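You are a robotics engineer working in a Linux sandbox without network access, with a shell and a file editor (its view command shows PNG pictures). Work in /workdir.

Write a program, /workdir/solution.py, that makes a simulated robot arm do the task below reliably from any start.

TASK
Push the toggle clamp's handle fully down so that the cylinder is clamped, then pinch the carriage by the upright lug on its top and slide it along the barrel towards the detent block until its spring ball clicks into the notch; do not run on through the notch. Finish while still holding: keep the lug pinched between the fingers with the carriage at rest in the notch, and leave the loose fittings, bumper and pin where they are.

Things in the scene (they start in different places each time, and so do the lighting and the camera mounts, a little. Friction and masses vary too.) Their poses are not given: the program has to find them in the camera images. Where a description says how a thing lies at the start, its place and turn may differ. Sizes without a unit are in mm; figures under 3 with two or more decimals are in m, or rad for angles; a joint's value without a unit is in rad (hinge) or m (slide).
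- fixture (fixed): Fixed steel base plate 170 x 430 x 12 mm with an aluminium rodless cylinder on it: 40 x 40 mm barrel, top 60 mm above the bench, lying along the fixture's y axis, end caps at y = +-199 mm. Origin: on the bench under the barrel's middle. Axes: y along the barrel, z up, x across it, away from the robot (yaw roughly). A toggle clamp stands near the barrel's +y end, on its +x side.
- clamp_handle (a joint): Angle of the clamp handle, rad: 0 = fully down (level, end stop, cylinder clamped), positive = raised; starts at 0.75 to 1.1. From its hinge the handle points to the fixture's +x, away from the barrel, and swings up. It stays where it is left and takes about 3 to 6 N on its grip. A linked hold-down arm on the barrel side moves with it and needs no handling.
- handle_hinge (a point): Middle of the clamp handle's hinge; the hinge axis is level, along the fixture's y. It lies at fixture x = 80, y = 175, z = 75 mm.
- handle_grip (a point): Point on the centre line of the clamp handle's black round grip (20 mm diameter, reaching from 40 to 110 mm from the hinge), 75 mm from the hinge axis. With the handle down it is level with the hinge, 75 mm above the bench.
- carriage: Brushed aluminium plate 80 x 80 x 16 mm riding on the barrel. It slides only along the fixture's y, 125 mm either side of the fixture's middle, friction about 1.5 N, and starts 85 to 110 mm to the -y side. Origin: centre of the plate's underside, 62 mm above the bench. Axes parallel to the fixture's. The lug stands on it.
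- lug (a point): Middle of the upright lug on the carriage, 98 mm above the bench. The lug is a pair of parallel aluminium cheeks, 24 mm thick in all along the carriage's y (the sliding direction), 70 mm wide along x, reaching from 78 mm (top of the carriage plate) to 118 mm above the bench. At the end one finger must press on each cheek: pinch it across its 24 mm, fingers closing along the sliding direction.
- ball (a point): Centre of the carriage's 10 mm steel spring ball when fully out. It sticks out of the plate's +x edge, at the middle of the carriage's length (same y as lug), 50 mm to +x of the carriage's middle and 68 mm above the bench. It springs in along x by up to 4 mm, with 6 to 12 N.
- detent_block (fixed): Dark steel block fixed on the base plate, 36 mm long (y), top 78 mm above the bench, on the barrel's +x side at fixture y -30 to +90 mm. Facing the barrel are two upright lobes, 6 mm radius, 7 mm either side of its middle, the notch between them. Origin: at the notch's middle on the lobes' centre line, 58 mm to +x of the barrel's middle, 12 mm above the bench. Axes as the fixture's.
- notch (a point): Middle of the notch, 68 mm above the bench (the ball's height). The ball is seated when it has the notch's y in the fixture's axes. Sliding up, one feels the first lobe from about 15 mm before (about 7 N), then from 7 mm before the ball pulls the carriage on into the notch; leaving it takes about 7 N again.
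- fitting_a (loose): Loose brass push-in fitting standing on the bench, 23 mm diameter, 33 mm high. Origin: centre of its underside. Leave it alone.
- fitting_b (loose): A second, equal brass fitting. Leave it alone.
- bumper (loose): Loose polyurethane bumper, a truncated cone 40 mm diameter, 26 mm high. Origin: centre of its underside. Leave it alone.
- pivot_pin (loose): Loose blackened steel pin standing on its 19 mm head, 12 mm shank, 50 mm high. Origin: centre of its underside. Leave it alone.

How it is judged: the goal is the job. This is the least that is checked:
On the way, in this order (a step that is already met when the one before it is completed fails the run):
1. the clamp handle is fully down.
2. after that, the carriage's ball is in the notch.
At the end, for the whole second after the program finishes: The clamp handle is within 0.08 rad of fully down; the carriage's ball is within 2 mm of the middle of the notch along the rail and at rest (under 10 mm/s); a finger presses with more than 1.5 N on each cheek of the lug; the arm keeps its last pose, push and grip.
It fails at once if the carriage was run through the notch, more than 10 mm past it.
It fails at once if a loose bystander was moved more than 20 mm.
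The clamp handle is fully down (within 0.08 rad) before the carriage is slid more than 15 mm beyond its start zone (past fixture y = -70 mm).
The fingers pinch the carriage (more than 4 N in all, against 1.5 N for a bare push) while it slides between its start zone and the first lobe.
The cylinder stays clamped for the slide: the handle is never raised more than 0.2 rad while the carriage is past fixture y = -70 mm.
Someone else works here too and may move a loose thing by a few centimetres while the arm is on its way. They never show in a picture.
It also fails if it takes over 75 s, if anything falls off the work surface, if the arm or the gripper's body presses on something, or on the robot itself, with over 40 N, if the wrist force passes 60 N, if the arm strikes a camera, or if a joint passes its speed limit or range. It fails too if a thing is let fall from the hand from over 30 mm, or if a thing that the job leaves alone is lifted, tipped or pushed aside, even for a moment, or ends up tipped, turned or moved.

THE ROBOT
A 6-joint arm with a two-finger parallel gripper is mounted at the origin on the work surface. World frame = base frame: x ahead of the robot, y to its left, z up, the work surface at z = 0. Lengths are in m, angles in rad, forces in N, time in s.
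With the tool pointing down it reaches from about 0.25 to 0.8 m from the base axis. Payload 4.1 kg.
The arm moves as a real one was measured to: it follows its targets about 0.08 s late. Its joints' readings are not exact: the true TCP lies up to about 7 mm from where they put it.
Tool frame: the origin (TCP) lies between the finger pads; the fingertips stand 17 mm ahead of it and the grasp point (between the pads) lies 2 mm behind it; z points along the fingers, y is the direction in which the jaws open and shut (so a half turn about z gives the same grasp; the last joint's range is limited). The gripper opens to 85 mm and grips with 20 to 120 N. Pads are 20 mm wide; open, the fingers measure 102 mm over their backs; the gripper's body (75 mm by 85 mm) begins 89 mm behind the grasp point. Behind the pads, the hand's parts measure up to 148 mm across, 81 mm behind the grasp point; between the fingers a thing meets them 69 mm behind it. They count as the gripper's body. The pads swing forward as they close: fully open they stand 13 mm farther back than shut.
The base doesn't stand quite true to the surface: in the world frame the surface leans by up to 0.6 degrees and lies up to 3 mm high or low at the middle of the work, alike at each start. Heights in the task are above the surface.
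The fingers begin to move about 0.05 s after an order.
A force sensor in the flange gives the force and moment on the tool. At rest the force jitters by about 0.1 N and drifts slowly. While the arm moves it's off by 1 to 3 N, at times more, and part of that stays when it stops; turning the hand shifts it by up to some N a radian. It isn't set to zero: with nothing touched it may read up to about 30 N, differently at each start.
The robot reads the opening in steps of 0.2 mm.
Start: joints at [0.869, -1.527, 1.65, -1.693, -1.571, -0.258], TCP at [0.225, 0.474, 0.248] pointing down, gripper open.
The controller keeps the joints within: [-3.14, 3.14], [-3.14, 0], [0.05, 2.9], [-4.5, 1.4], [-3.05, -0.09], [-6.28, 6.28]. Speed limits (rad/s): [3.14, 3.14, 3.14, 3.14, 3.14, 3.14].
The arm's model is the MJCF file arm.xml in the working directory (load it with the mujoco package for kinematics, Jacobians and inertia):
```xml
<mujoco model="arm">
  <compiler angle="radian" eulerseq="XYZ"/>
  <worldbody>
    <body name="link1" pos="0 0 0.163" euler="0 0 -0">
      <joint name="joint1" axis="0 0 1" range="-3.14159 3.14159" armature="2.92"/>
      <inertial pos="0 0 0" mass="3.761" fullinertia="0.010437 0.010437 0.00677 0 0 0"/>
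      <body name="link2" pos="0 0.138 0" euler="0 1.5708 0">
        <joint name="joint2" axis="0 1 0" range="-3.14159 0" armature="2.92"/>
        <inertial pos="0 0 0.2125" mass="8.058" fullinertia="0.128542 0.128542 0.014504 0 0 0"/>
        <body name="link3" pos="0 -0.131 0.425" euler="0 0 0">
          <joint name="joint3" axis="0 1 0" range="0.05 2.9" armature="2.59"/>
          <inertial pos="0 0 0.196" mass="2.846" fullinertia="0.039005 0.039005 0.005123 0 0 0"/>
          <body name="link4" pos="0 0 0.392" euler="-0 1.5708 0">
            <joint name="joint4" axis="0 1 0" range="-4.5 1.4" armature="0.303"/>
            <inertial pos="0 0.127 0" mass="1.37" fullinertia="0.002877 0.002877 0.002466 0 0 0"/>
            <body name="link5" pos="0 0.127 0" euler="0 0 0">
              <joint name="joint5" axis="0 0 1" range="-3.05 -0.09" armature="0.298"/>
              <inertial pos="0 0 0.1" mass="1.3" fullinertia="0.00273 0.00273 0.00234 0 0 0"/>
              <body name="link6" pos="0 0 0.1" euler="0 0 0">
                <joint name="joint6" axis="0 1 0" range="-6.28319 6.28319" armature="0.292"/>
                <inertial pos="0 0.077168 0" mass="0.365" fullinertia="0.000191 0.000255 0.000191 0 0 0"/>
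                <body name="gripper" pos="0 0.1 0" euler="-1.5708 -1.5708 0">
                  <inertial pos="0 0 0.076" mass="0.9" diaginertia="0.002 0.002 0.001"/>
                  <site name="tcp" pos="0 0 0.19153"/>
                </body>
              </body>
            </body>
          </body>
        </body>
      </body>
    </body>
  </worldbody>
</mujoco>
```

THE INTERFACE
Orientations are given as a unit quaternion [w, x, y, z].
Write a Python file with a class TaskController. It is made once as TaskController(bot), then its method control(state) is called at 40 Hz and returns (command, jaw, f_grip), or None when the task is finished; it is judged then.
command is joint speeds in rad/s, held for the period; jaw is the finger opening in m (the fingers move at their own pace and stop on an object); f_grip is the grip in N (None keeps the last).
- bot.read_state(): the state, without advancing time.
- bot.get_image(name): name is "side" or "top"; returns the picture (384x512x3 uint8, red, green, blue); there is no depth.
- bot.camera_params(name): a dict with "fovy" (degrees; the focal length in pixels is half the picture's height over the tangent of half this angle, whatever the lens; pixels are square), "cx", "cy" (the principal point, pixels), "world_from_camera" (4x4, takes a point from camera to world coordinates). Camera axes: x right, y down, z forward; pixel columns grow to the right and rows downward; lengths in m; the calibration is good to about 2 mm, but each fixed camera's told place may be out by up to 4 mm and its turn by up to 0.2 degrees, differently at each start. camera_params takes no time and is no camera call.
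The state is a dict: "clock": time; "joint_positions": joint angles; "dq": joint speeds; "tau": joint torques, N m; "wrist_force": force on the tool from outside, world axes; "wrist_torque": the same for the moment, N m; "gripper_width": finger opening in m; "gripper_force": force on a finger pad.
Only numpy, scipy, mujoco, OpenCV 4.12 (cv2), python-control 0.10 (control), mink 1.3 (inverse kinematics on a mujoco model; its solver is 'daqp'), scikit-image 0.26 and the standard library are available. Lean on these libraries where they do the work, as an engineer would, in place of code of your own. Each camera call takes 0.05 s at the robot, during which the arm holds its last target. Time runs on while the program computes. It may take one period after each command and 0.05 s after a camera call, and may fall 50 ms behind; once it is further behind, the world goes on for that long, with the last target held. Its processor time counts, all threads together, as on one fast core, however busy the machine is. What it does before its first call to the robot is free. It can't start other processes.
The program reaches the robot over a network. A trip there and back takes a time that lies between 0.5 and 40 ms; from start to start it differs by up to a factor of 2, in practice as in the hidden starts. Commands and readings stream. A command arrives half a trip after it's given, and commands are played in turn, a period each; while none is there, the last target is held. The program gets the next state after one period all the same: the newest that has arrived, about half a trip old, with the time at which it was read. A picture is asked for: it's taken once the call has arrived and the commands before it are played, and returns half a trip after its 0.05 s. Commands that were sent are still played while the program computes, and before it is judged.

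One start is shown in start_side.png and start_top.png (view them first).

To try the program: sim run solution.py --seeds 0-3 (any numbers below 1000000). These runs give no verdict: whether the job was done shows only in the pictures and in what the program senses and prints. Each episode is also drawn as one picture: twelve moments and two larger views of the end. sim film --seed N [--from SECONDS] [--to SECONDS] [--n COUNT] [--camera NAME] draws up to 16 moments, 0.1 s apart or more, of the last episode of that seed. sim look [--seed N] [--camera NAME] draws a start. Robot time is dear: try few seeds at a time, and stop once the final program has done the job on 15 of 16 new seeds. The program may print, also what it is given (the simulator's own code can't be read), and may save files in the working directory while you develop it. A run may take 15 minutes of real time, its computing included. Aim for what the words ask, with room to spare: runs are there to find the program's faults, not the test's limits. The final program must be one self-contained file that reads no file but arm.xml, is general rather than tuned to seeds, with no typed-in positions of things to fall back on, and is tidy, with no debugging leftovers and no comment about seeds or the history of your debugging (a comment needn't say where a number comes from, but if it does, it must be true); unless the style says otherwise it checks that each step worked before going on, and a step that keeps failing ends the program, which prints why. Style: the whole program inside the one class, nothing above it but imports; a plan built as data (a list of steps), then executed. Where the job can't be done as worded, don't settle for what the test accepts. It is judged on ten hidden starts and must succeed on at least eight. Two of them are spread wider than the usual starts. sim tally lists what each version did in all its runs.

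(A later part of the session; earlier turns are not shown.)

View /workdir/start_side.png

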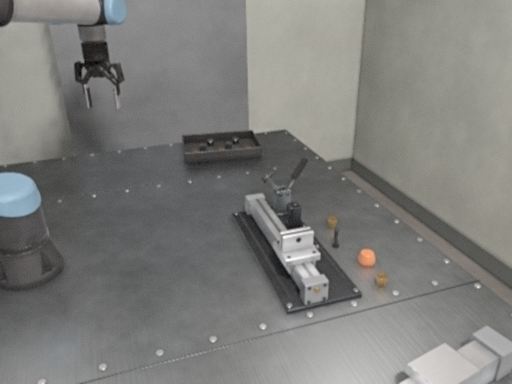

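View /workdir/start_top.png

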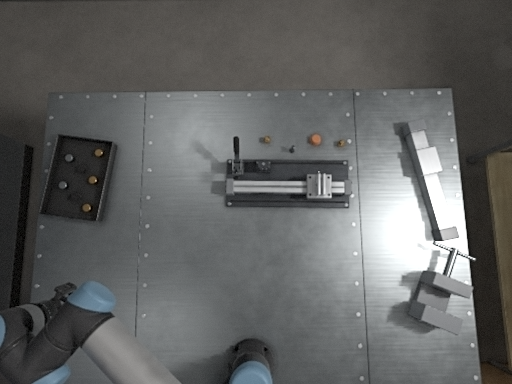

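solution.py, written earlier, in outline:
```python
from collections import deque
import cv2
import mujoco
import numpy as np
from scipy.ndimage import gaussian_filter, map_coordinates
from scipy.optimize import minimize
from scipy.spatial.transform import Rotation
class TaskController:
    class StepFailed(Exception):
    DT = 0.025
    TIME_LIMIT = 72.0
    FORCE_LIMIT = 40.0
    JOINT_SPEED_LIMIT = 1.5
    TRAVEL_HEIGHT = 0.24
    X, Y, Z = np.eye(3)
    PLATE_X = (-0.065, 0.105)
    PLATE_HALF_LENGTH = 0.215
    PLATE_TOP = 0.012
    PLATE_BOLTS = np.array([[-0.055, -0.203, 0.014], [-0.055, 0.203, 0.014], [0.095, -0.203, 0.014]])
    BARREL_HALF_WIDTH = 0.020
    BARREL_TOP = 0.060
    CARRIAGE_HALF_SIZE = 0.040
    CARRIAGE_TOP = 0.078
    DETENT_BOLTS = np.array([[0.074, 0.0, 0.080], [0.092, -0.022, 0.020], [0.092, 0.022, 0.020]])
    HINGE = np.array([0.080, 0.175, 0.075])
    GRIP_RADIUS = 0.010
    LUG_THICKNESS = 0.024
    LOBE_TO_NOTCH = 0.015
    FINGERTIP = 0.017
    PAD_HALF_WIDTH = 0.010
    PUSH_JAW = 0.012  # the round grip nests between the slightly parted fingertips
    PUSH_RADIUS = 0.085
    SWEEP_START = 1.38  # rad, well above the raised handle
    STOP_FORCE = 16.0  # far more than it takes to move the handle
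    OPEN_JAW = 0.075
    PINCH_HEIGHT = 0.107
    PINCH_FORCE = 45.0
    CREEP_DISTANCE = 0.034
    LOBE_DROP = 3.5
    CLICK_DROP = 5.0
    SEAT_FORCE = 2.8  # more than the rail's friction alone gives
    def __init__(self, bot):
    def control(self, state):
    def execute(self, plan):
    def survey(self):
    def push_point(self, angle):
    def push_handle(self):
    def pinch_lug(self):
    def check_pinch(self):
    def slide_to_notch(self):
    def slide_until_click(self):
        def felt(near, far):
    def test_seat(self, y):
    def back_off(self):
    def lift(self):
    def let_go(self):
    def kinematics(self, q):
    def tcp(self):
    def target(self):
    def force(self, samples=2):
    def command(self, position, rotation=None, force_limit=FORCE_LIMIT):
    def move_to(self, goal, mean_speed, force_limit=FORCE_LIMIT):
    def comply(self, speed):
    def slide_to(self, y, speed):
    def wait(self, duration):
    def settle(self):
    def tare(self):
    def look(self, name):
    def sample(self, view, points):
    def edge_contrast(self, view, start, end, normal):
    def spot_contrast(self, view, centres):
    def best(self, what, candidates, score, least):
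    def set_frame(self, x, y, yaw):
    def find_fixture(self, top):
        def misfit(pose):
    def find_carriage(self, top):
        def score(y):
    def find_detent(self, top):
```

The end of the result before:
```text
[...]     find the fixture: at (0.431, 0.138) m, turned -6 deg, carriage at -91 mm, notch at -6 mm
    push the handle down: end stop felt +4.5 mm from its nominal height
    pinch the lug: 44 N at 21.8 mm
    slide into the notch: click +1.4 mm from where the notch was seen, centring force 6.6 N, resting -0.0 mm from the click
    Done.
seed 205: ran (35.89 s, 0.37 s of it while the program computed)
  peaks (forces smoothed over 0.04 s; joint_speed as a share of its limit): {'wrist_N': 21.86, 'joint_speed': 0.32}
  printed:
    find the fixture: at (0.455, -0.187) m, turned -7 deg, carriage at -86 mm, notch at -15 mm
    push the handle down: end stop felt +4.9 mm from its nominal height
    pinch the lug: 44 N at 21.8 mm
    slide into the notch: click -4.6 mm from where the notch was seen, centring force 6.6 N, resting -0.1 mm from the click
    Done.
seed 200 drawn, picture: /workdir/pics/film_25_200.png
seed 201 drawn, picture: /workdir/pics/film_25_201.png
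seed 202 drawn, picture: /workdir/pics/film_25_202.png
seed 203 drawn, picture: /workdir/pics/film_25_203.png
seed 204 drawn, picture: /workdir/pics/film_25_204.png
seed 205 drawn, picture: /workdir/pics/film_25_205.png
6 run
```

```bash
cd /workdir; sim run solution.py --seeds 206-210 | grep -v drawn; sim film --seed 204 --from 3 --to 13 --n 12 --camera side
```

View /workdir/pics/film_25_205.png

```text
seed 206: ran (35.7 s, 0.27 s of it while the program computed)
  peaks (forces smoothed over 0.04 s; joint_speed as a share of its limit): {'wrist_N': 19.95, 'joint_speed': 0.21}
  printed:
    find the fixture: at (0.537, 0.041) m, turned -4 deg, carriage at -88 mm, notch at -17 mm
    push the handle down: end stop felt +6.3 mm from its nominal height
    pinch the lug: 44 N at 21.8 mm
    slide into the notch: click -3.1 mm from where the notch was seen, centring force 6.0 N, resting -0.1 mm from the click
    Done.
seed 207: ran (37.6 s, 0.29 s of it while the program computed)
  peaks (forces smoothed over 0.04 s; joint_speed as a share of its limit): {'wrist_N': 19.34, 'joint_speed': 0.31}
  printed:
    find the fixture: at (0.488, -0.119) m, turned 2 deg, carriage at -86 mm, notch at 27 mm
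    push the handle down: end stop felt +4.7 mm from its nominal height
    pinch the lug: 44 N at 21.8 mm
    slide into the notch: click -2.0 mm from where the notch was seen, centring force 6.3 N, resting -0.0 mm from the click
    Done.
seed 208: ran (40.54 s, 0.29 s of it while the program computed)
  peaks (forces smoothed over 0.04 s; joint_speed as a share of its limit): {'wrist_N': 20.11, 'joint_speed': 0.22}
  printed:
    find the fixture: at (0.431, 0.062) m, turned 1 deg, carriage at -107 mm, notch at 63 mm
    push the handle down: end stop felt +3.8 mm from its nominal height
    pinch the lug: 44 N at 21.8 mm
    slide into the notch: click +0.5 mm from where the notch was seen, centring force 6.6 N, resting -0.1 mm from the click
    Done.
seed 209: ran (40.84 s, 0.25 s of it while the program computed)
  peaks (forces smoothed over 0.04 s; joint_speed as a share of its limit): {'wrist_N': 19.87, 'joint_speed': 0.24}
  printed:
    find the fixture: at (0.497, -0.067) m, turned -11 deg, carriage at -101 mm, notch at 59 mm
    push the handle down: end stop felt +5.0 mm from its nominal height
    pinch the lug: 44 N at 21.8 mm
    slide into the notch: click +2.7 mm from where the notch was seen, centring force 6.1 N, resting -0.1 mm from the click
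    Done.
seed 210: ran (39.78 s, 0.28 s of it while the program computed)
  peaks (forces smoothed over 0.04 s; joint_speed as a share of its limit): {'wrist_N': 21.11, 'joint_speed': 0.3}
  printed:
    find the fixture: at (0.436, -0.099) m, turned 3 deg, carriage at -94 mm, notch at 38 mm
    push the handle down: end stop felt +4.9 mm from its nominal height
    pinch the lug: 44 N at 21.8 mm
    slide into the notch: click +4.7 mm from where the notch was seen, centring force 6.6 N, resting -0.1 mm from the click
    Done.
5 run
picture: /workdir/pics/part_0_204.png
```

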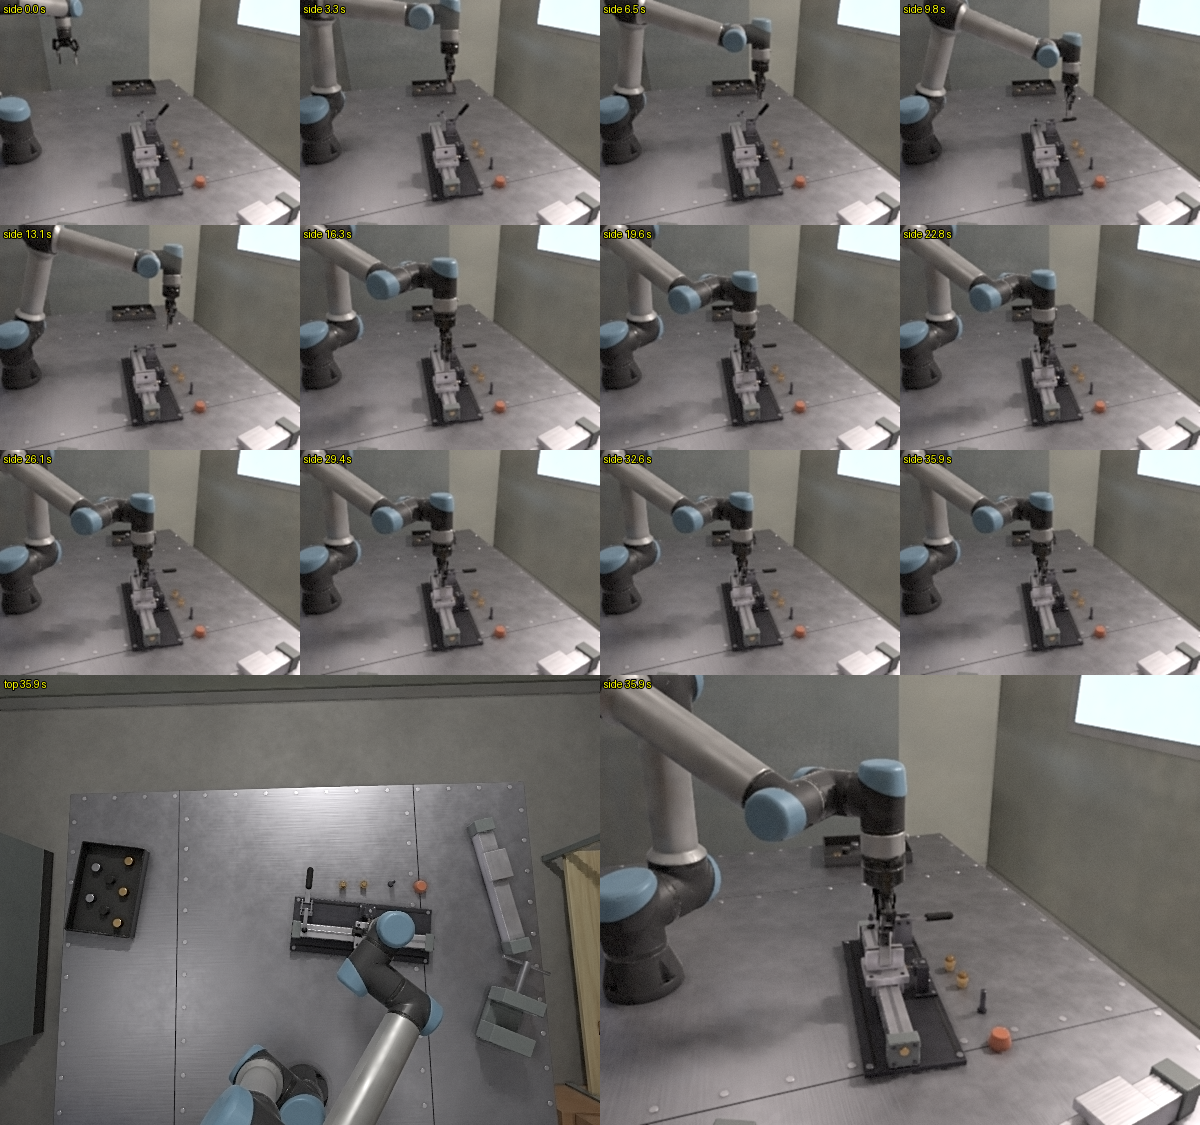

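```bash
cd /workdir; mkdir -p data/l; for i in $(seq 300 359); do p=$(sim look --seed $i --camera top | awk '{print $2}'); cp $p data/l/$i.png; done
cat > dev/l.py <<'E'
import sys,pickle,glob,numpy as np,cv2,copy
sys.path.insert(0,'.')
from solution import TaskController as T
d=pickle.load(open('data/s1.pkl','rb'))
class B:
    def read_state(s):return d['state']
    def get_image(s,n):return s.im
    def camera_params(s,n):return s.c
class U(T):
    def best(s,w,c,sc,l):
        v=np.array([sc(x) for x in c]);i=v.argmax();far=v[abs(np.arange(len(v))-i)>16]
        s.sc+=[v.max(),far.max() if len(far) else 0];return c[i]
R=[]
for f in sorted(glob.glob('data/l/*.png')):
    o=[]
    for z in(1.225,1.25,1.275):
        b=B();b.im=cv2.imread(f)[...,::-1];b.c=copy.deepcopy(d['top'][1]);b.c['world_from_camera'][2,3]=z
        c=U(b);c.sc=[];list(c.survey());o.append(c)
    c=max(o,key=lambda c:c.sc[2]);cam=c.bot.c;M=cam['world_from_camera']
    P=np.array([[0,0,.03],[0,c.carriage_y,.118],[.074,c.notch_y,.08],*c.PLATE_BOLTS])@c.axes.T+c.origin;p=(P-M[:3,3])@M[:3,:3];uv=p[:,:2]/p[:,2:]*350.8+[cam['cx'],cam['cy']]
    u,v=uv[0].astype(int)-[75,55];im=cv2.resize(cv2.imread(f)[v:v+90,u:u+150],None,fx=3,fy=3,interpolation=cv2.INTER_CUBIC)
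    for q in uv[1:]:cv2.circle(im,tuple(int(x) for x in((q-[u,v]+.5)*3)),7,(0,0,255),1)
    cv2.putText(im,f[-7:-4],(5,20),0,.6,(0,255,255));R.append((np.array(c.sc),im))
S=np.array([r[0] for r in R]);print(S.min(0).round(2),np.median(S,0).round(2),(S[:,1::2]/S[:,::2]).max(0))
I=np.argsort((S[:,::2]/np.median(S[:,::2],0)).min(1))[:12];print(S[I].round(2))
cv2.imwrite('dev/s.png',np.vstack([np.hstack([R[i][1] for i in I[k:k+4]]) for k in(0,4,8)]))
E
python dev/l.py
```

View /workdir/dev/s.png

```text
[0.64 0.   3.11 0.   0.61 0.17 0.27 0.02] [0.75 0.   4.64 0.   0.93 0.25 0.39 0.09] [0.5161996  0.         0.48036741 0.45216756]
[[0.76 0.   3.7  0.   0.61 0.23 0.33 0.08]
 [0.75 0.   3.11 0.   0.67 0.24 0.28 0.06]
 [0.72 0.   4.41 0.   1.01 0.25 0.27 0.02]
 [0.79 0.   3.27 0.   0.73 0.19 0.3  0.08]
 [0.81 0.   3.45 0.   0.79 0.21 0.28 0.05]
 [0.72 0.18 3.35 0.   0.69 0.18 0.29 0.07]
 [0.7  0.   3.43 0.   0.72 0.34 0.33 0.08]
 [0.74 0.32 3.51 0.   0.78 0.28 0.29 0.1 ]
 [0.74 0.   5.14 0.   1.09 0.28 0.3  0.04]
 [0.76 0.16 3.56 0.   0.79 0.17 0.3  0.07]
 [0.64 0.25 5.19 0.   1.05 0.33 0.3  0.08]
 [0.81 0.   3.72 0.   0.85 0.23 0.3  0.06]]
```

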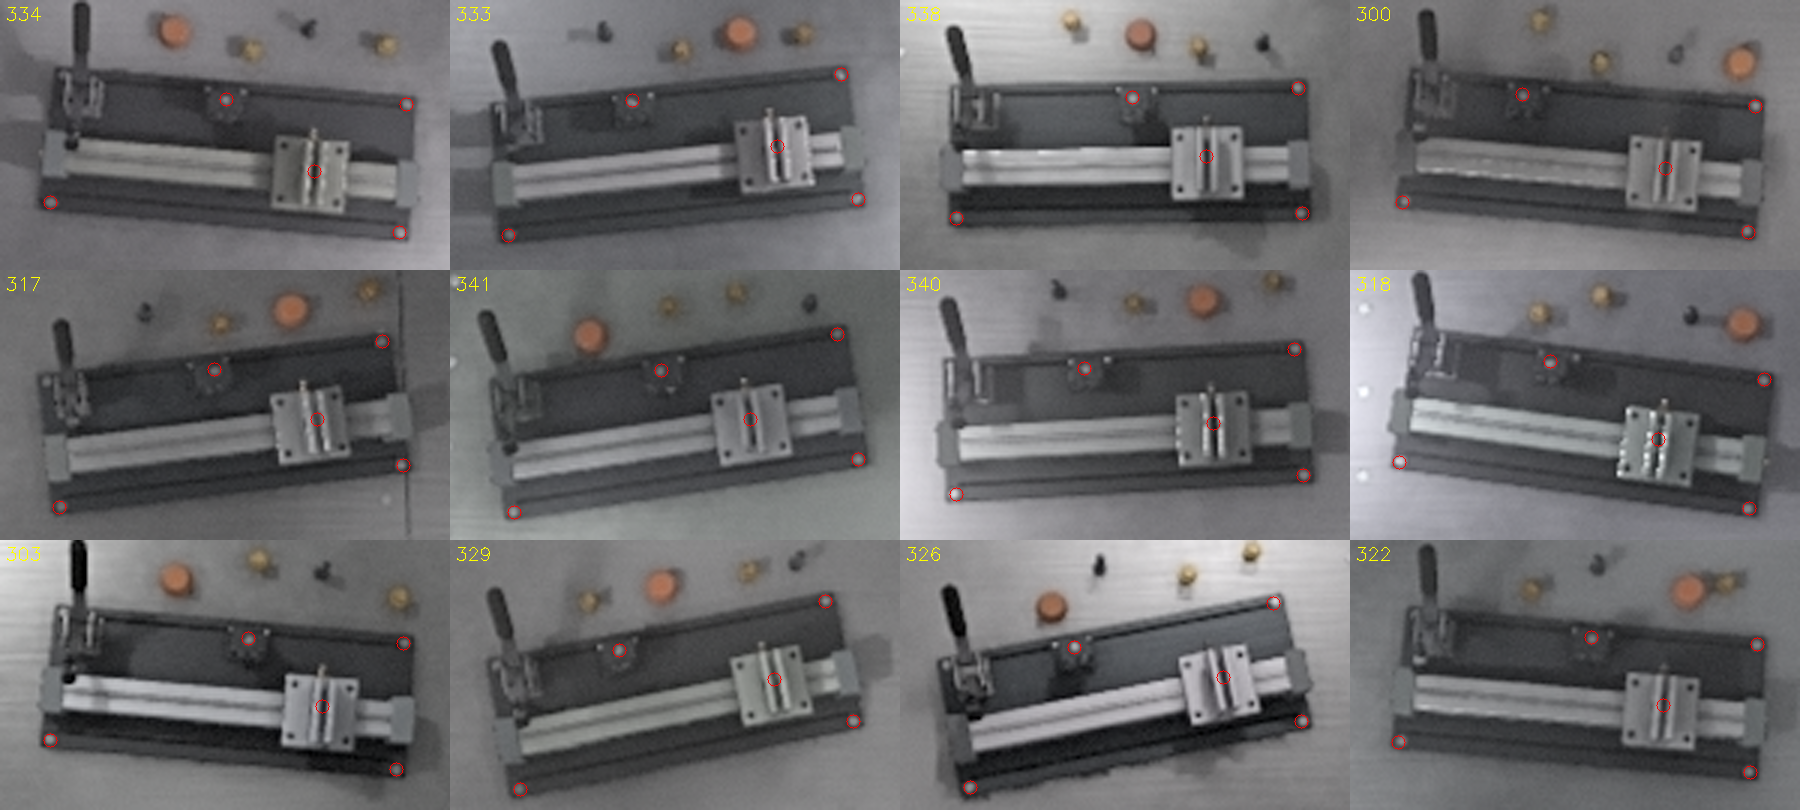

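```bash
cd /workdir; sim run solution.py --seeds 211-215; sim tally; sed -n '205,$p' solution.py
```

```text
seed 211: ran (40.77 s, 0.29 s of it while the program computed)
  peaks (forces smoothed over 0.04 s; joint_speed as a share of its limit): {'wrist_N': 19.73, 'joint_speed': 0.22}
  printed:
    find the fixture: at (0.534, 0.040) m, turned 3 deg, carriage at -95 mm, notch at 89 mm
    push the handle down: end stop felt +4.4 mm from its nominal height
    pinch the lug: 44 N at 22.0 mm
    slide into the notch: click +0.6 mm from where the notch was seen, centring force 5.9 N, resting -0.1 mm from the click
    Done.
seed 212: ran (36.98 s, 0.18 s of it while the program computed)
  peaks (forces smoothed over 0.04 s; joint_speed as a share of its limit): {'wrist_N': 22.52, 'joint_speed': 0.31}
  printed:
    find the fixture: at (0.418, -0.093) m, turned 6 deg, carriage at -91 mm, notch at -13 mm
    push the handle down: end stop felt +2.4 mm from its nominal height
    pinch the lug: 44 N at 22.0 mm
    slide into the notch: click -1.5 mm from where the notch was seen, centring force 7.4 N, resting -0.1 mm from the click
    Done.
seed 213: ran (38.88 s, 0.32 s of it while the program computed)
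  peaks (forces smoothed over 0.04 s; joint_speed as a share of its limit): {'wrist_N': 20.56, 'joint_speed': 0.22}
  printed:
    find the fixture: at (0.432, 0.125) m, turned -2 deg, carriage at -110 mm, notch at 71 mm
    push the handle down: end stop felt +6.7 mm from its nominal height
    pinch the lug: 44 N at 21.8 mm
    slide into the notch: click -4.7 mm from where the notch was seen, centring force 6.9 N, resting -0.0 mm from the click
    Done.
seed 214: ran (39.51 s, 0.29 s of it while the program computed)
  peaks (forces smoothed over 0.04 s; joint_speed as a share of its limit): {'wrist_N': 22.08, 'joint_speed': 0.23}
  printed:
    find the fixture: at (0.530, 0.050) m, turned 9 deg, carriage at -93 mm, notch at 69 mm
    push the handle down: end stop felt +4.4 mm from its nominal height
    pinch the lug: 44 N at 22.0 mm
    slide into the notch: click -0.6 mm from where the notch was seen, centring force 6.0 N, resting -0.1 mm from the click
    Done.
seed 215: ran (35.71 s, 0.31 s of it while the program computed)
  peaks (forces smoothed over 0.04 s; joint_speed as a share of its limit): {'wrist_N': 20.08, 'joint_speed': 0.28}
  printed:
    find the fixture: at (0.589, -0.101) m, turned 8 deg, carriage at -101 mm, notch at -20 mm
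    push the handle down: end stop felt +6.1 mm from its nominal height
    pinch the lug: 44 N at 21.8 mm
    slide into the notch: click -4.5 mm from where the notch was seen, centring force 5.9 N, resting -0.1 mm from the click
    Done.
seed 211 drawn, picture: /workdir/pics/film_35_211.png
seed 212 drawn, picture: /workdir/pics/film_35_212.png
seed 213 drawn, picture: /workdir/pics/film_35_213.png
seed 214 drawn, picture: /workdir/pics/film_35_214.png
seed 215 drawn, picture: /workdir/pics/film_35_215.png
5 run
version 1, dev/grab.py: 4 runs, on seeds 0-3; peak wrist force 0 N, highest fall 0 mm, largest shift of a thing to be left alone 0 mm
version 2, dev/logged.py: 1 runs, on seeds 0; peak wrist force 20 N, highest fall 0 mm, largest shift of a thing to be left alone 0 mm
version 3, dev/logged.py: 4 runs, on seeds 1-4; peak wrist force 23 N, highest fall 0 mm, largest shift of a thing to be left alone 0 mm
version 4, dev/inject.py: 1 runs, on seeds 1; peak wrist force 18 N, highest fall 0 mm, largest shift of a thing to be left alone 0 mm
version 5, dev/inject.py: 1 runs, on seeds 1; peak wrist force 20 N, highest fall 0 mm, largest shift of a thing to be left alone 0 mm
version 6, solution.py: 6 runs, on seeds 100-105; peak wrist force 21 N, highest fall 0 mm, largest shift of a thing to be left alone 0 mm
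version 7, dev/inject.py: 1 runs, on seeds 102; peak wrist force 21 N, highest fall 0 mm, largest shift of a thing to be left alone 0 mm
version 8, solution.py as it stands: 17 runs, on seeds 102,200-215; peak wrist force 22 N, highest fall 0 mm, largest shift of a thing to be left alone 0 mm
                if min(pull - felt(0.011, 0.014).mean(), pull - force) > self.CLICK_DROP:
                    return y
                if lobe_y is None and felt(0.001, 0.004).mean() - force > self.LOBE_DROP:
                    lobe_y = y
                    limit = lobe_y + self.LOBE_TO_NOTCH + 0.003
            speed = min(speed + 0.05 * self.DT,
                        np.interp(self.notch_y - y - self.CREEP_DISTANCE, [0.004, 0.022], [0.004, 0.030]))
            yield self.comply(speed)
        raise self.StepFailed("no lobe felt" if lobe_y is None else "no click after the first lobe")

    def test_seat(self, y):
        """Lean on the carriage each way and come to rest at y; a seated ball pushes back both times."""
        forces = []
        for lean in (0.001, -0.001, 0.0):
            yield from self.slide_to(y + lean, 0.004)
            yield from self.settle()
            forces.append(self.force(8)[1])
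        centring = (forces[1] - forces[0]) / 2
        if centring < self.SEAT_FORCE:
            raise self.StepFailed(f"the ball is not seated (centring force {centring:.1f} N)")
        return centring

    def back_off(self):
        yield from self.slide_to(self.notch_y - self.CREEP_DISTANCE - 0.005, 0.01)
        yield from self.settle()

    def lift(self):
        x, y, _ = self.target()
        yield from self.move_to([x, y, self.TRAVEL_HEIGHT], 0.1)

    def let_go(self):
        self.jaw = self.OPEN_JAW
        yield from self.wait(0.8)
        yield from self.lift()

    # ---------------------------------------------------------------- motion and touch

    def kinematics(self, q):
        """Position and rotation matrix of the tool for these joint angles."""
        self.data.qpos[:] = q
        mujoco.mj_kinematics(self.model, self.data)
        site = self.data.site("tcp")
        return (site.xpos - self.origin) @ self.axes, self.axes.T @ site.xmat.reshape(3, 3)

    def tcp(self):
        return self.kinematics(self.state["joint_positions"])[0]

    def target(self):
        return self.kinematics(self.q_target)[0]

    def force(self, samples=2):
        return (np.mean(list(self.readings)[-samples:], axis=0) - self.force_zero) @ self.axes

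    def command(self, position, rotation=None, force_limit=FORCE_LIMIT):
        """The command that takes the arm's target to a nearby pose within one period."""
        here, turned = self.kinematics(self.q_target)
        shift = position - here
        force = self.force()
        if np.linalg.norm(force) > force_limit and force @ shift < 0:
            raise self.StepFailed(f"the hand is pressing with {np.linalg.norm(force):.0f} N")
        turn = np.zeros(3) if rotation is None else Rotation.from_matrix(rotation @ turned.T).as_rotvec()
        jacobian = np.zeros((6, 6))
        mujoco.mj_comPos(self.model, self.data)
        mujoco.mj_jacSite(self.model, self.data, jacobian[:3], jacobian[3:], self.model.site("tcp").id)
        dq = np.linalg.solve(jacobian, np.r_[self.axes @ shift, self.axes @ turn]) / self.DT
        dq /= max(1.0, np.abs(dq).max() / self.JOINT_SPEED_LIMIT)
        q = self.q_target + dq * self.DT
        if np.any(q < self.model.jnt_range[:, 0] + 0.03) or np.any(q > self.model.jnt_range[:, 1] - 0.03):
            raise self.StepFailed("the pose is out of the arm's reach")
        self.q_target = q
        return dq, self.jaw, self.PINCH_FORCE

    def move_to(self, goal, mean_speed, force_limit=FORCE_LIMIT):
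        """Minimum-jerk straight move that ends pointing down, with the jaws along the barrel."""
        start, rotation = self.kinematics(self.q_target)
        side = np.copysign(1.0, rotation[1, 1])
        turn = Rotation.from_matrix(np.diag([-side, side, -1.0]) @ rotation.T).as_rotvec()
        duration = max(0.4, np.linalg.norm(goal - start) / mean_speed, np.linalg.norm(turn) / 0.5)
        for t in np.linspace(0.0, 1.0, int(duration / self.DT) + 1)[1:]:
            s = t**3 * (10 - 15 * t + 6 * t**2)
            turned = Rotation.from_rotvec(s * turn).as_matrix() @ rotation
            yield self.command(start + s * (goal - start), turned, force_limit)

    def comply(self, speed):
        """Command a speed along the rail while giving way to forces across it."""
        force = self.force()
        velocity = np.clip(1e-4 * (force - np.clip(force, -2.0, 2.0)), -0.003, 0.003)
        velocity[1] = speed
        return self.command(self.target() + velocity * self.DT)

    def slide_to(self, y, speed):
        while abs(left := y - self.target()[1]) > 1e-5:
            yield self.comply(np.clip(left / self.DT, -speed, speed))

    def wait(self, duration):
        for _ in range(round(duration / self.DT)):
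            yield np.zeros(6), self.jaw, self.PINCH_FORCE

    def settle(self):
        yield from self.wait(0.55)

    def tare(self):
        yield from self.settle()
        self.force_zero = np.mean(self.readings, axis=0)

    # ---------------------------------------------------------------- vision

    def look(self, name):
        """A camera's parameters and its log-brightness picture, in which contrast survives shade."""
        grey = np.mean([self.bot.get_image(name) for _ in range(3)], axis=(0, 3), dtype=np.float32)
        return dict(self.bot.camera_params(name), image=gaussian_filter(np.log(grey + 15.0), 0.6))

    def sample(self, view, points):
        """Log-brightness at the pixels where these fixture points appear."""
        pose, image = np.asarray(view["world_from_camera"]), view["image"]
        focal = image.shape[0] / 2 / np.tan(np.radians(view["fovy"]) / 2)
        x, y, z = np.moveaxis((points @ self.axes.T + self.origin - pose[:3, 3]) @ pose[:3, :3], -1, 0)
        pixels = [view["cy"] + focal * y / z, view["cx"] + focal * x / z]
        return map_coordinates(image, pixels, order=1, mode="nearest")

    def edge_contrast(self, view, start, end, normal):
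        """How much brighter an edge is on the side its normal points to."""
        line = np.linspace(start, end, 40)
        return np.mean(self.sample(view, line + 0.003 * normal) - self.sample(view, line - 0.003 * normal))

    def spot_contrast(self, view, centres):
        """How much brighter each bolt-sized spot is than its surroundings."""
        angles = np.linspace(0, 2 * np.pi, 12, endpoint=False)[:, None]
        ring = 0.008 * (np.cos(angles) * self.X + np.sin(angles) * self.Y)
        return self.sample(view, centres) - self.sample(view, centres[:, None] + ring).mean(axis=1)

    def best(self, what, candidates, score, least):
        """The candidate with the highest score; the step fails if that score is too low to trust."""
        scores = [score(candidate) for candidate in candidates]
        if max(scores) < least:
            raise self.StepFailed(f"cannot make out the {what} (score {max(scores):.2f})")
        return candidates[np.argmax(scores)]

    def set_frame(self, x, y, yaw):
        self.origin, self.axes = np.array([x, y, 0.0]), Rotation.from_euler("z", yaw).as_matrix()

    def find_fixture(self, top):
        """Set the fixture's frame: match a bright barrel on a dark plate, then fit edges and bolts."""
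        cell = 0.005
        (near, far), end = self.PLATE_X, self.PLATE_HALF_LENGTH
        tx, ty = np.mgrid[near - 0.02:far + 0.021:cell, -end - 0.02:end + 0.021:cell]
        template = -((tx > near) & (tx < far) & (abs(ty) < end)).astype(np.float32)
        template[(abs(tx) < self.BARREL_HALF_WIDTH) & (abs(ty) < end)] = 0.5
        gx, gy = np.mgrid[0.05:1.0:cell, -0.75:0.75:cell]
        grid = np.stack([gx, gy, np.full_like(gx, self.PLATE_TOP)], axis=-1)
        matches = []
        for yaw in np.radians(np.arange(-42, 43, 3)):
            self.set_frame(0.0, 0.0, yaw)
            scores = cv2.matchTemplate(self.sample(top, grid), template, cv2.TM_CCOEFF_NORMED)
            corner = grid[np.unravel_index(scores.argmax(), scores.shape)]
            x, y, _ = self.axes @ (corner - [tx[0, 0], ty[0, 0], 0.0])
            matches.append((scores.max(), x, y, yaw))
        rough = np.array(self.best("fixture", matches, lambda match: match[0], 0.4)[1:])

        z, w, h = self.PLATE_TOP, self.BARREL_HALF_WIDTH, self.BARREL_TOP
        edges = [([near, -end, z / 2], [near, end, z / 2], -self.X), ([far, -end, z], [far, end, z], self.X)]
        for s in (-1, 1):
            edges.append(([s * w, -0.03, h], [s * w, 0.16, h], -s * self.X))
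            edges.append(([near, s * end, z], [-0.03, s * end, z], s * self.Y))
            edges.append(([0.04, s * end, z], [far, s * end, z], s * self.Y))

        def misfit(pose):
            self.set_frame(*pose)
            return -(sum(self.edge_contrast(top, *edge) for edge in edges)
                     + self.spot_contrast(top, self.PLATE_BOLTS).sum())

        simplex = np.vstack([np.zeros(3), np.diag([0.003, 0.003, 0.02])])
        fits = [minimize(misfit, rough, method="Nelder-Mead",
                         options={"initial_simplex": rough + [0.0, dy, 0.0] + simplex, "xatol": 2e-4, "fatol": 1e-2})
                for dy in (-0.008, 0.0, 0.008)]
        self.set_frame(*self.best("fixture's outline", fits, lambda fit: -fit.fun, 1.0).x)

    def find_carriage(self, top):
        """The carriage's y, from its bright edges beside the barrel and its four dark screw holes."""
        half, z = self.CARRIAGE_HALF_SIZE, self.CARRIAGE_TOP
        corners = [(a, b) for a in (-1, 1) for b in (-1, 1)]

        def score(y):
            holes = np.array([[0.03 * a, y + 0.03 * b, z] for a, b in corners])
            edges = [self.edge_contrast(top, [0.027 * a, y + half * b, z], [0.037 * a, y + half * b, z], -b * self.Y)
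                     for a, b in corners]
            return np.mean(edges) - self.spot_contrast(top, holes).mean()

        return self.best("carriage", np.arange(-0.13, -0.06, 0.0005), score, 0.2)

    def find_detent(self, top):
        """The notch's y, from the bright bolts on the detent block's top and foot."""
        def score(y):
            return self.spot_contrast(top, self.DETENT_BOLTS + y * self.Y) @ [0.5, 0.25, 0.25]

        return self.best("detent block", np.arange(-0.05, 0.11, 0.0005), score, 0.1)
```

```bash
cd /workdir; python - <<'E'
import cv2,glob,numpy as np
O=[]
for s in range(200,216):
    im=cv2.imread(glob.glob(f'pics/film_*_{s}.png')[0])[800:1090,760:1080];im=cv2.resize(im,None,fx=1.4,fy=1.4,interpolation=cv2.INTER_CUBIC)
    cv2.putText(im,str(s),(5,20),0,.6,(0,255,255));O.append(im)
cv2.imwrite('dev/s.png',np.vstack([np.hstack(O[k:k+4]) for k in range(0,16,4)]))
E
```

View /workdir/dev/s.png

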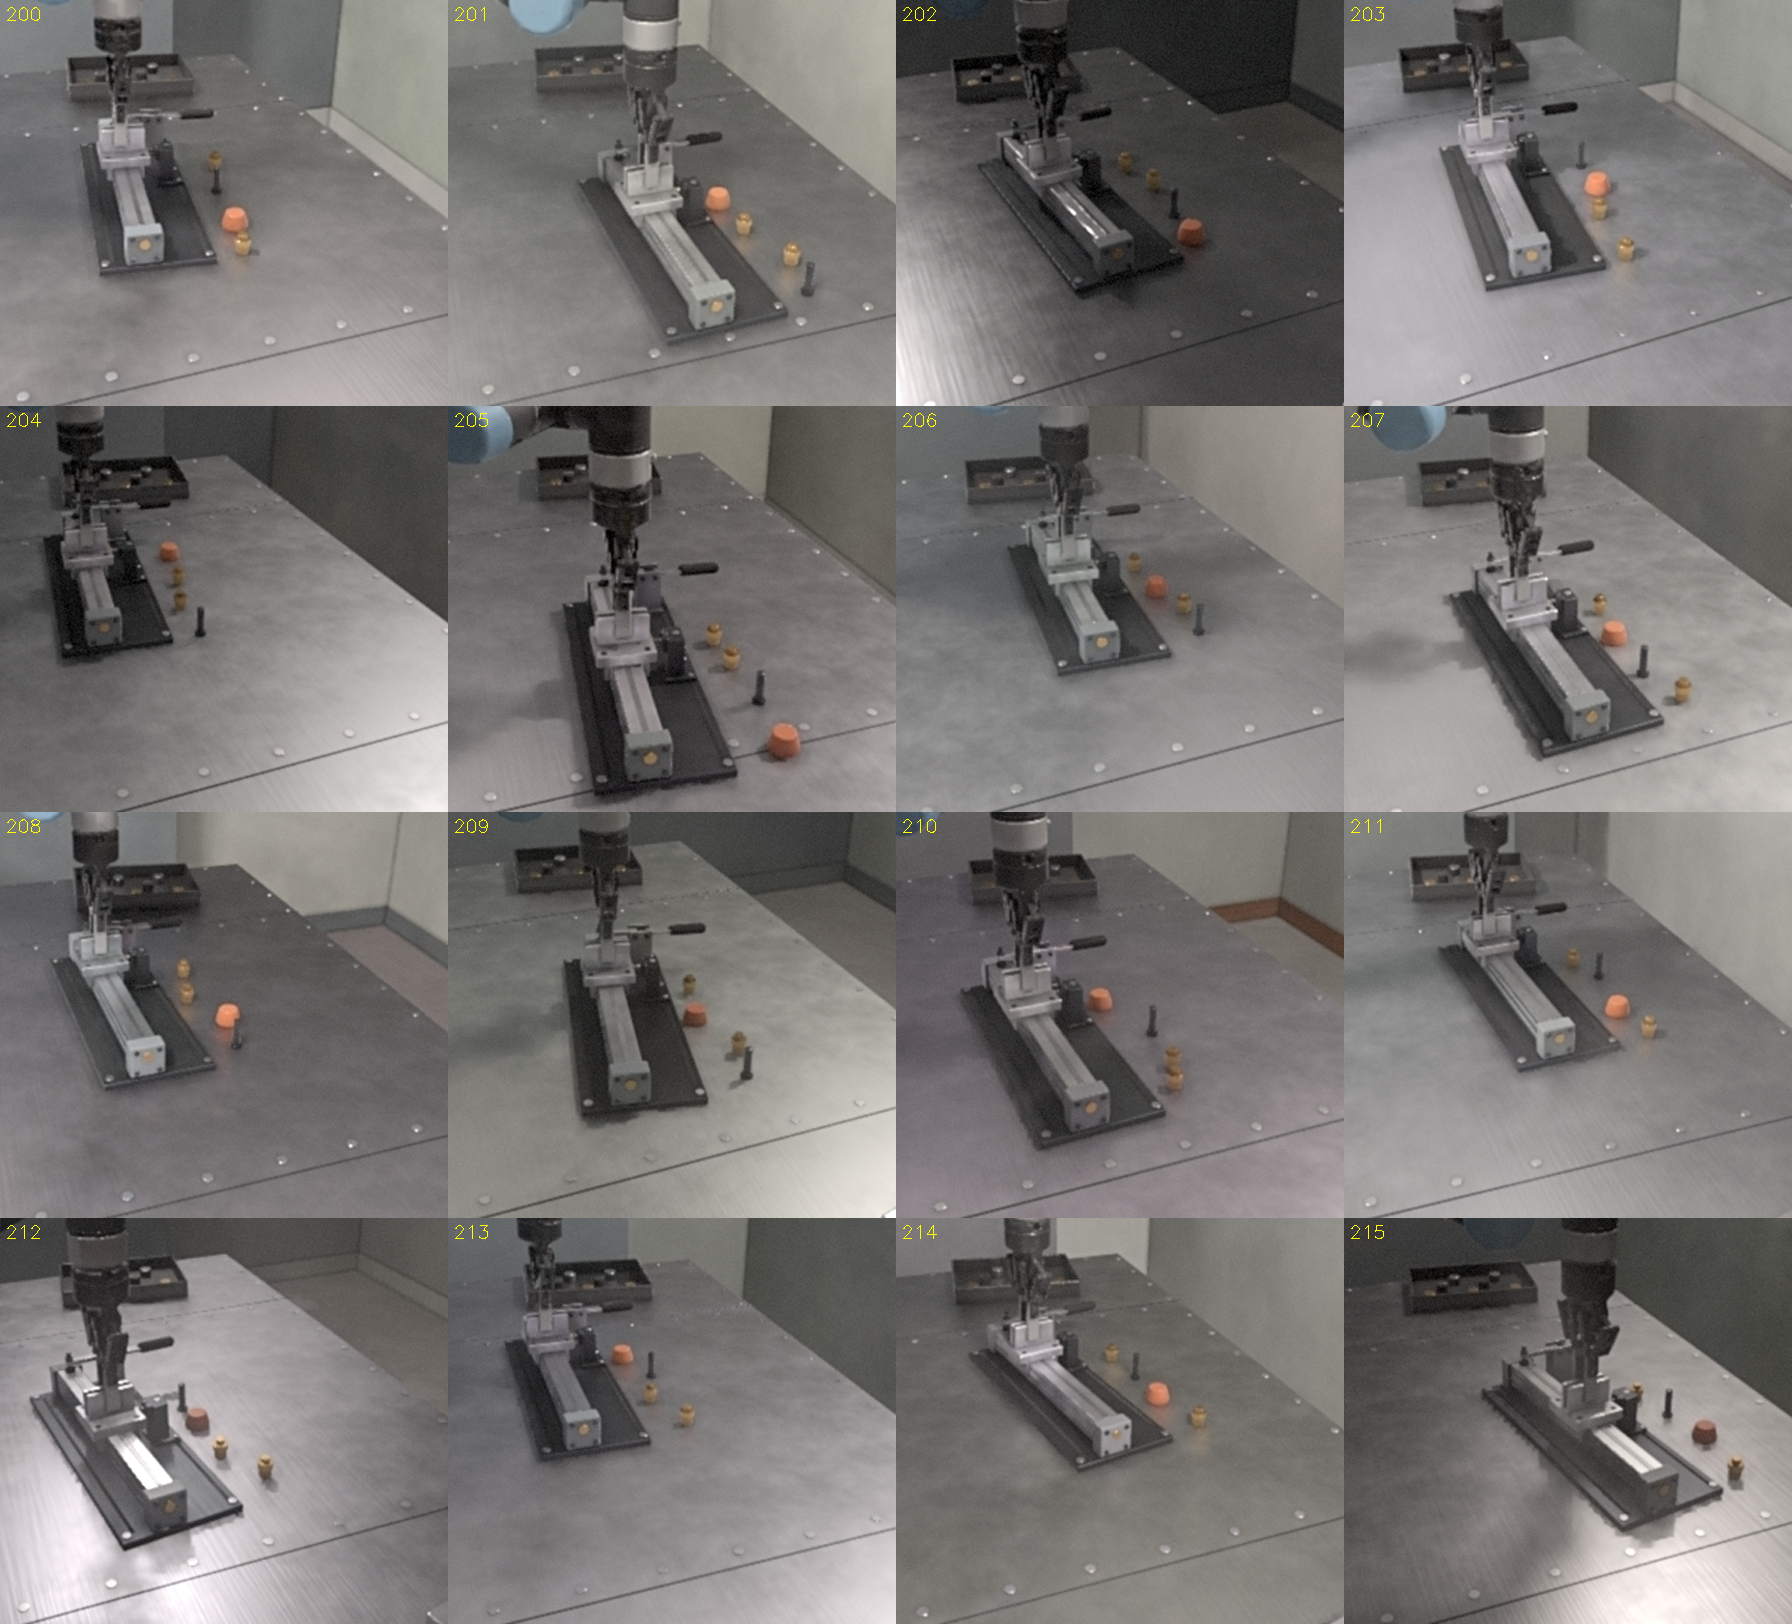

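```bash
cd /workdir; python - <<'E'
import cv2,numpy as np
im=cv2.imread('pics/film_35_215.png')
a=cv2.resize(im[790:990,220:440],(880,800),interpolation=cv2.INTER_CUBIC)
b=cv2.resize(im[840:940,895:1005],(880,800),interpolation=cv2.INTER_CUBIC)
b=np.clip((b.astype(float)-20)*3.5,0,255).astype(np.uint8)
cv2.imwrite('dev/s.png',np.hstack([a,b]))
E
```

View /workdir/dev/s.png

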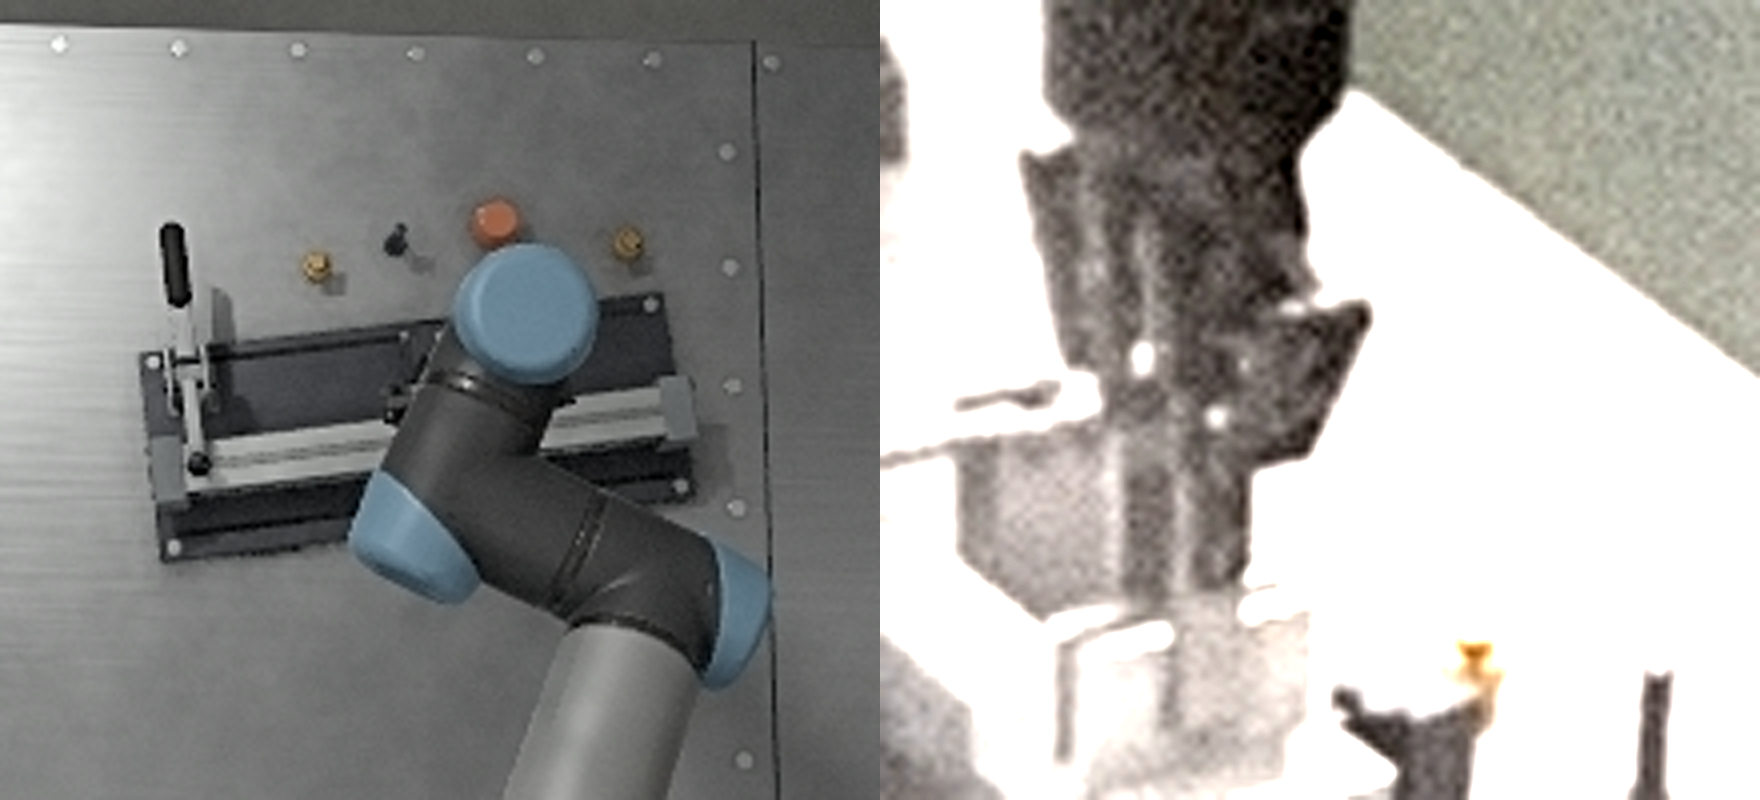

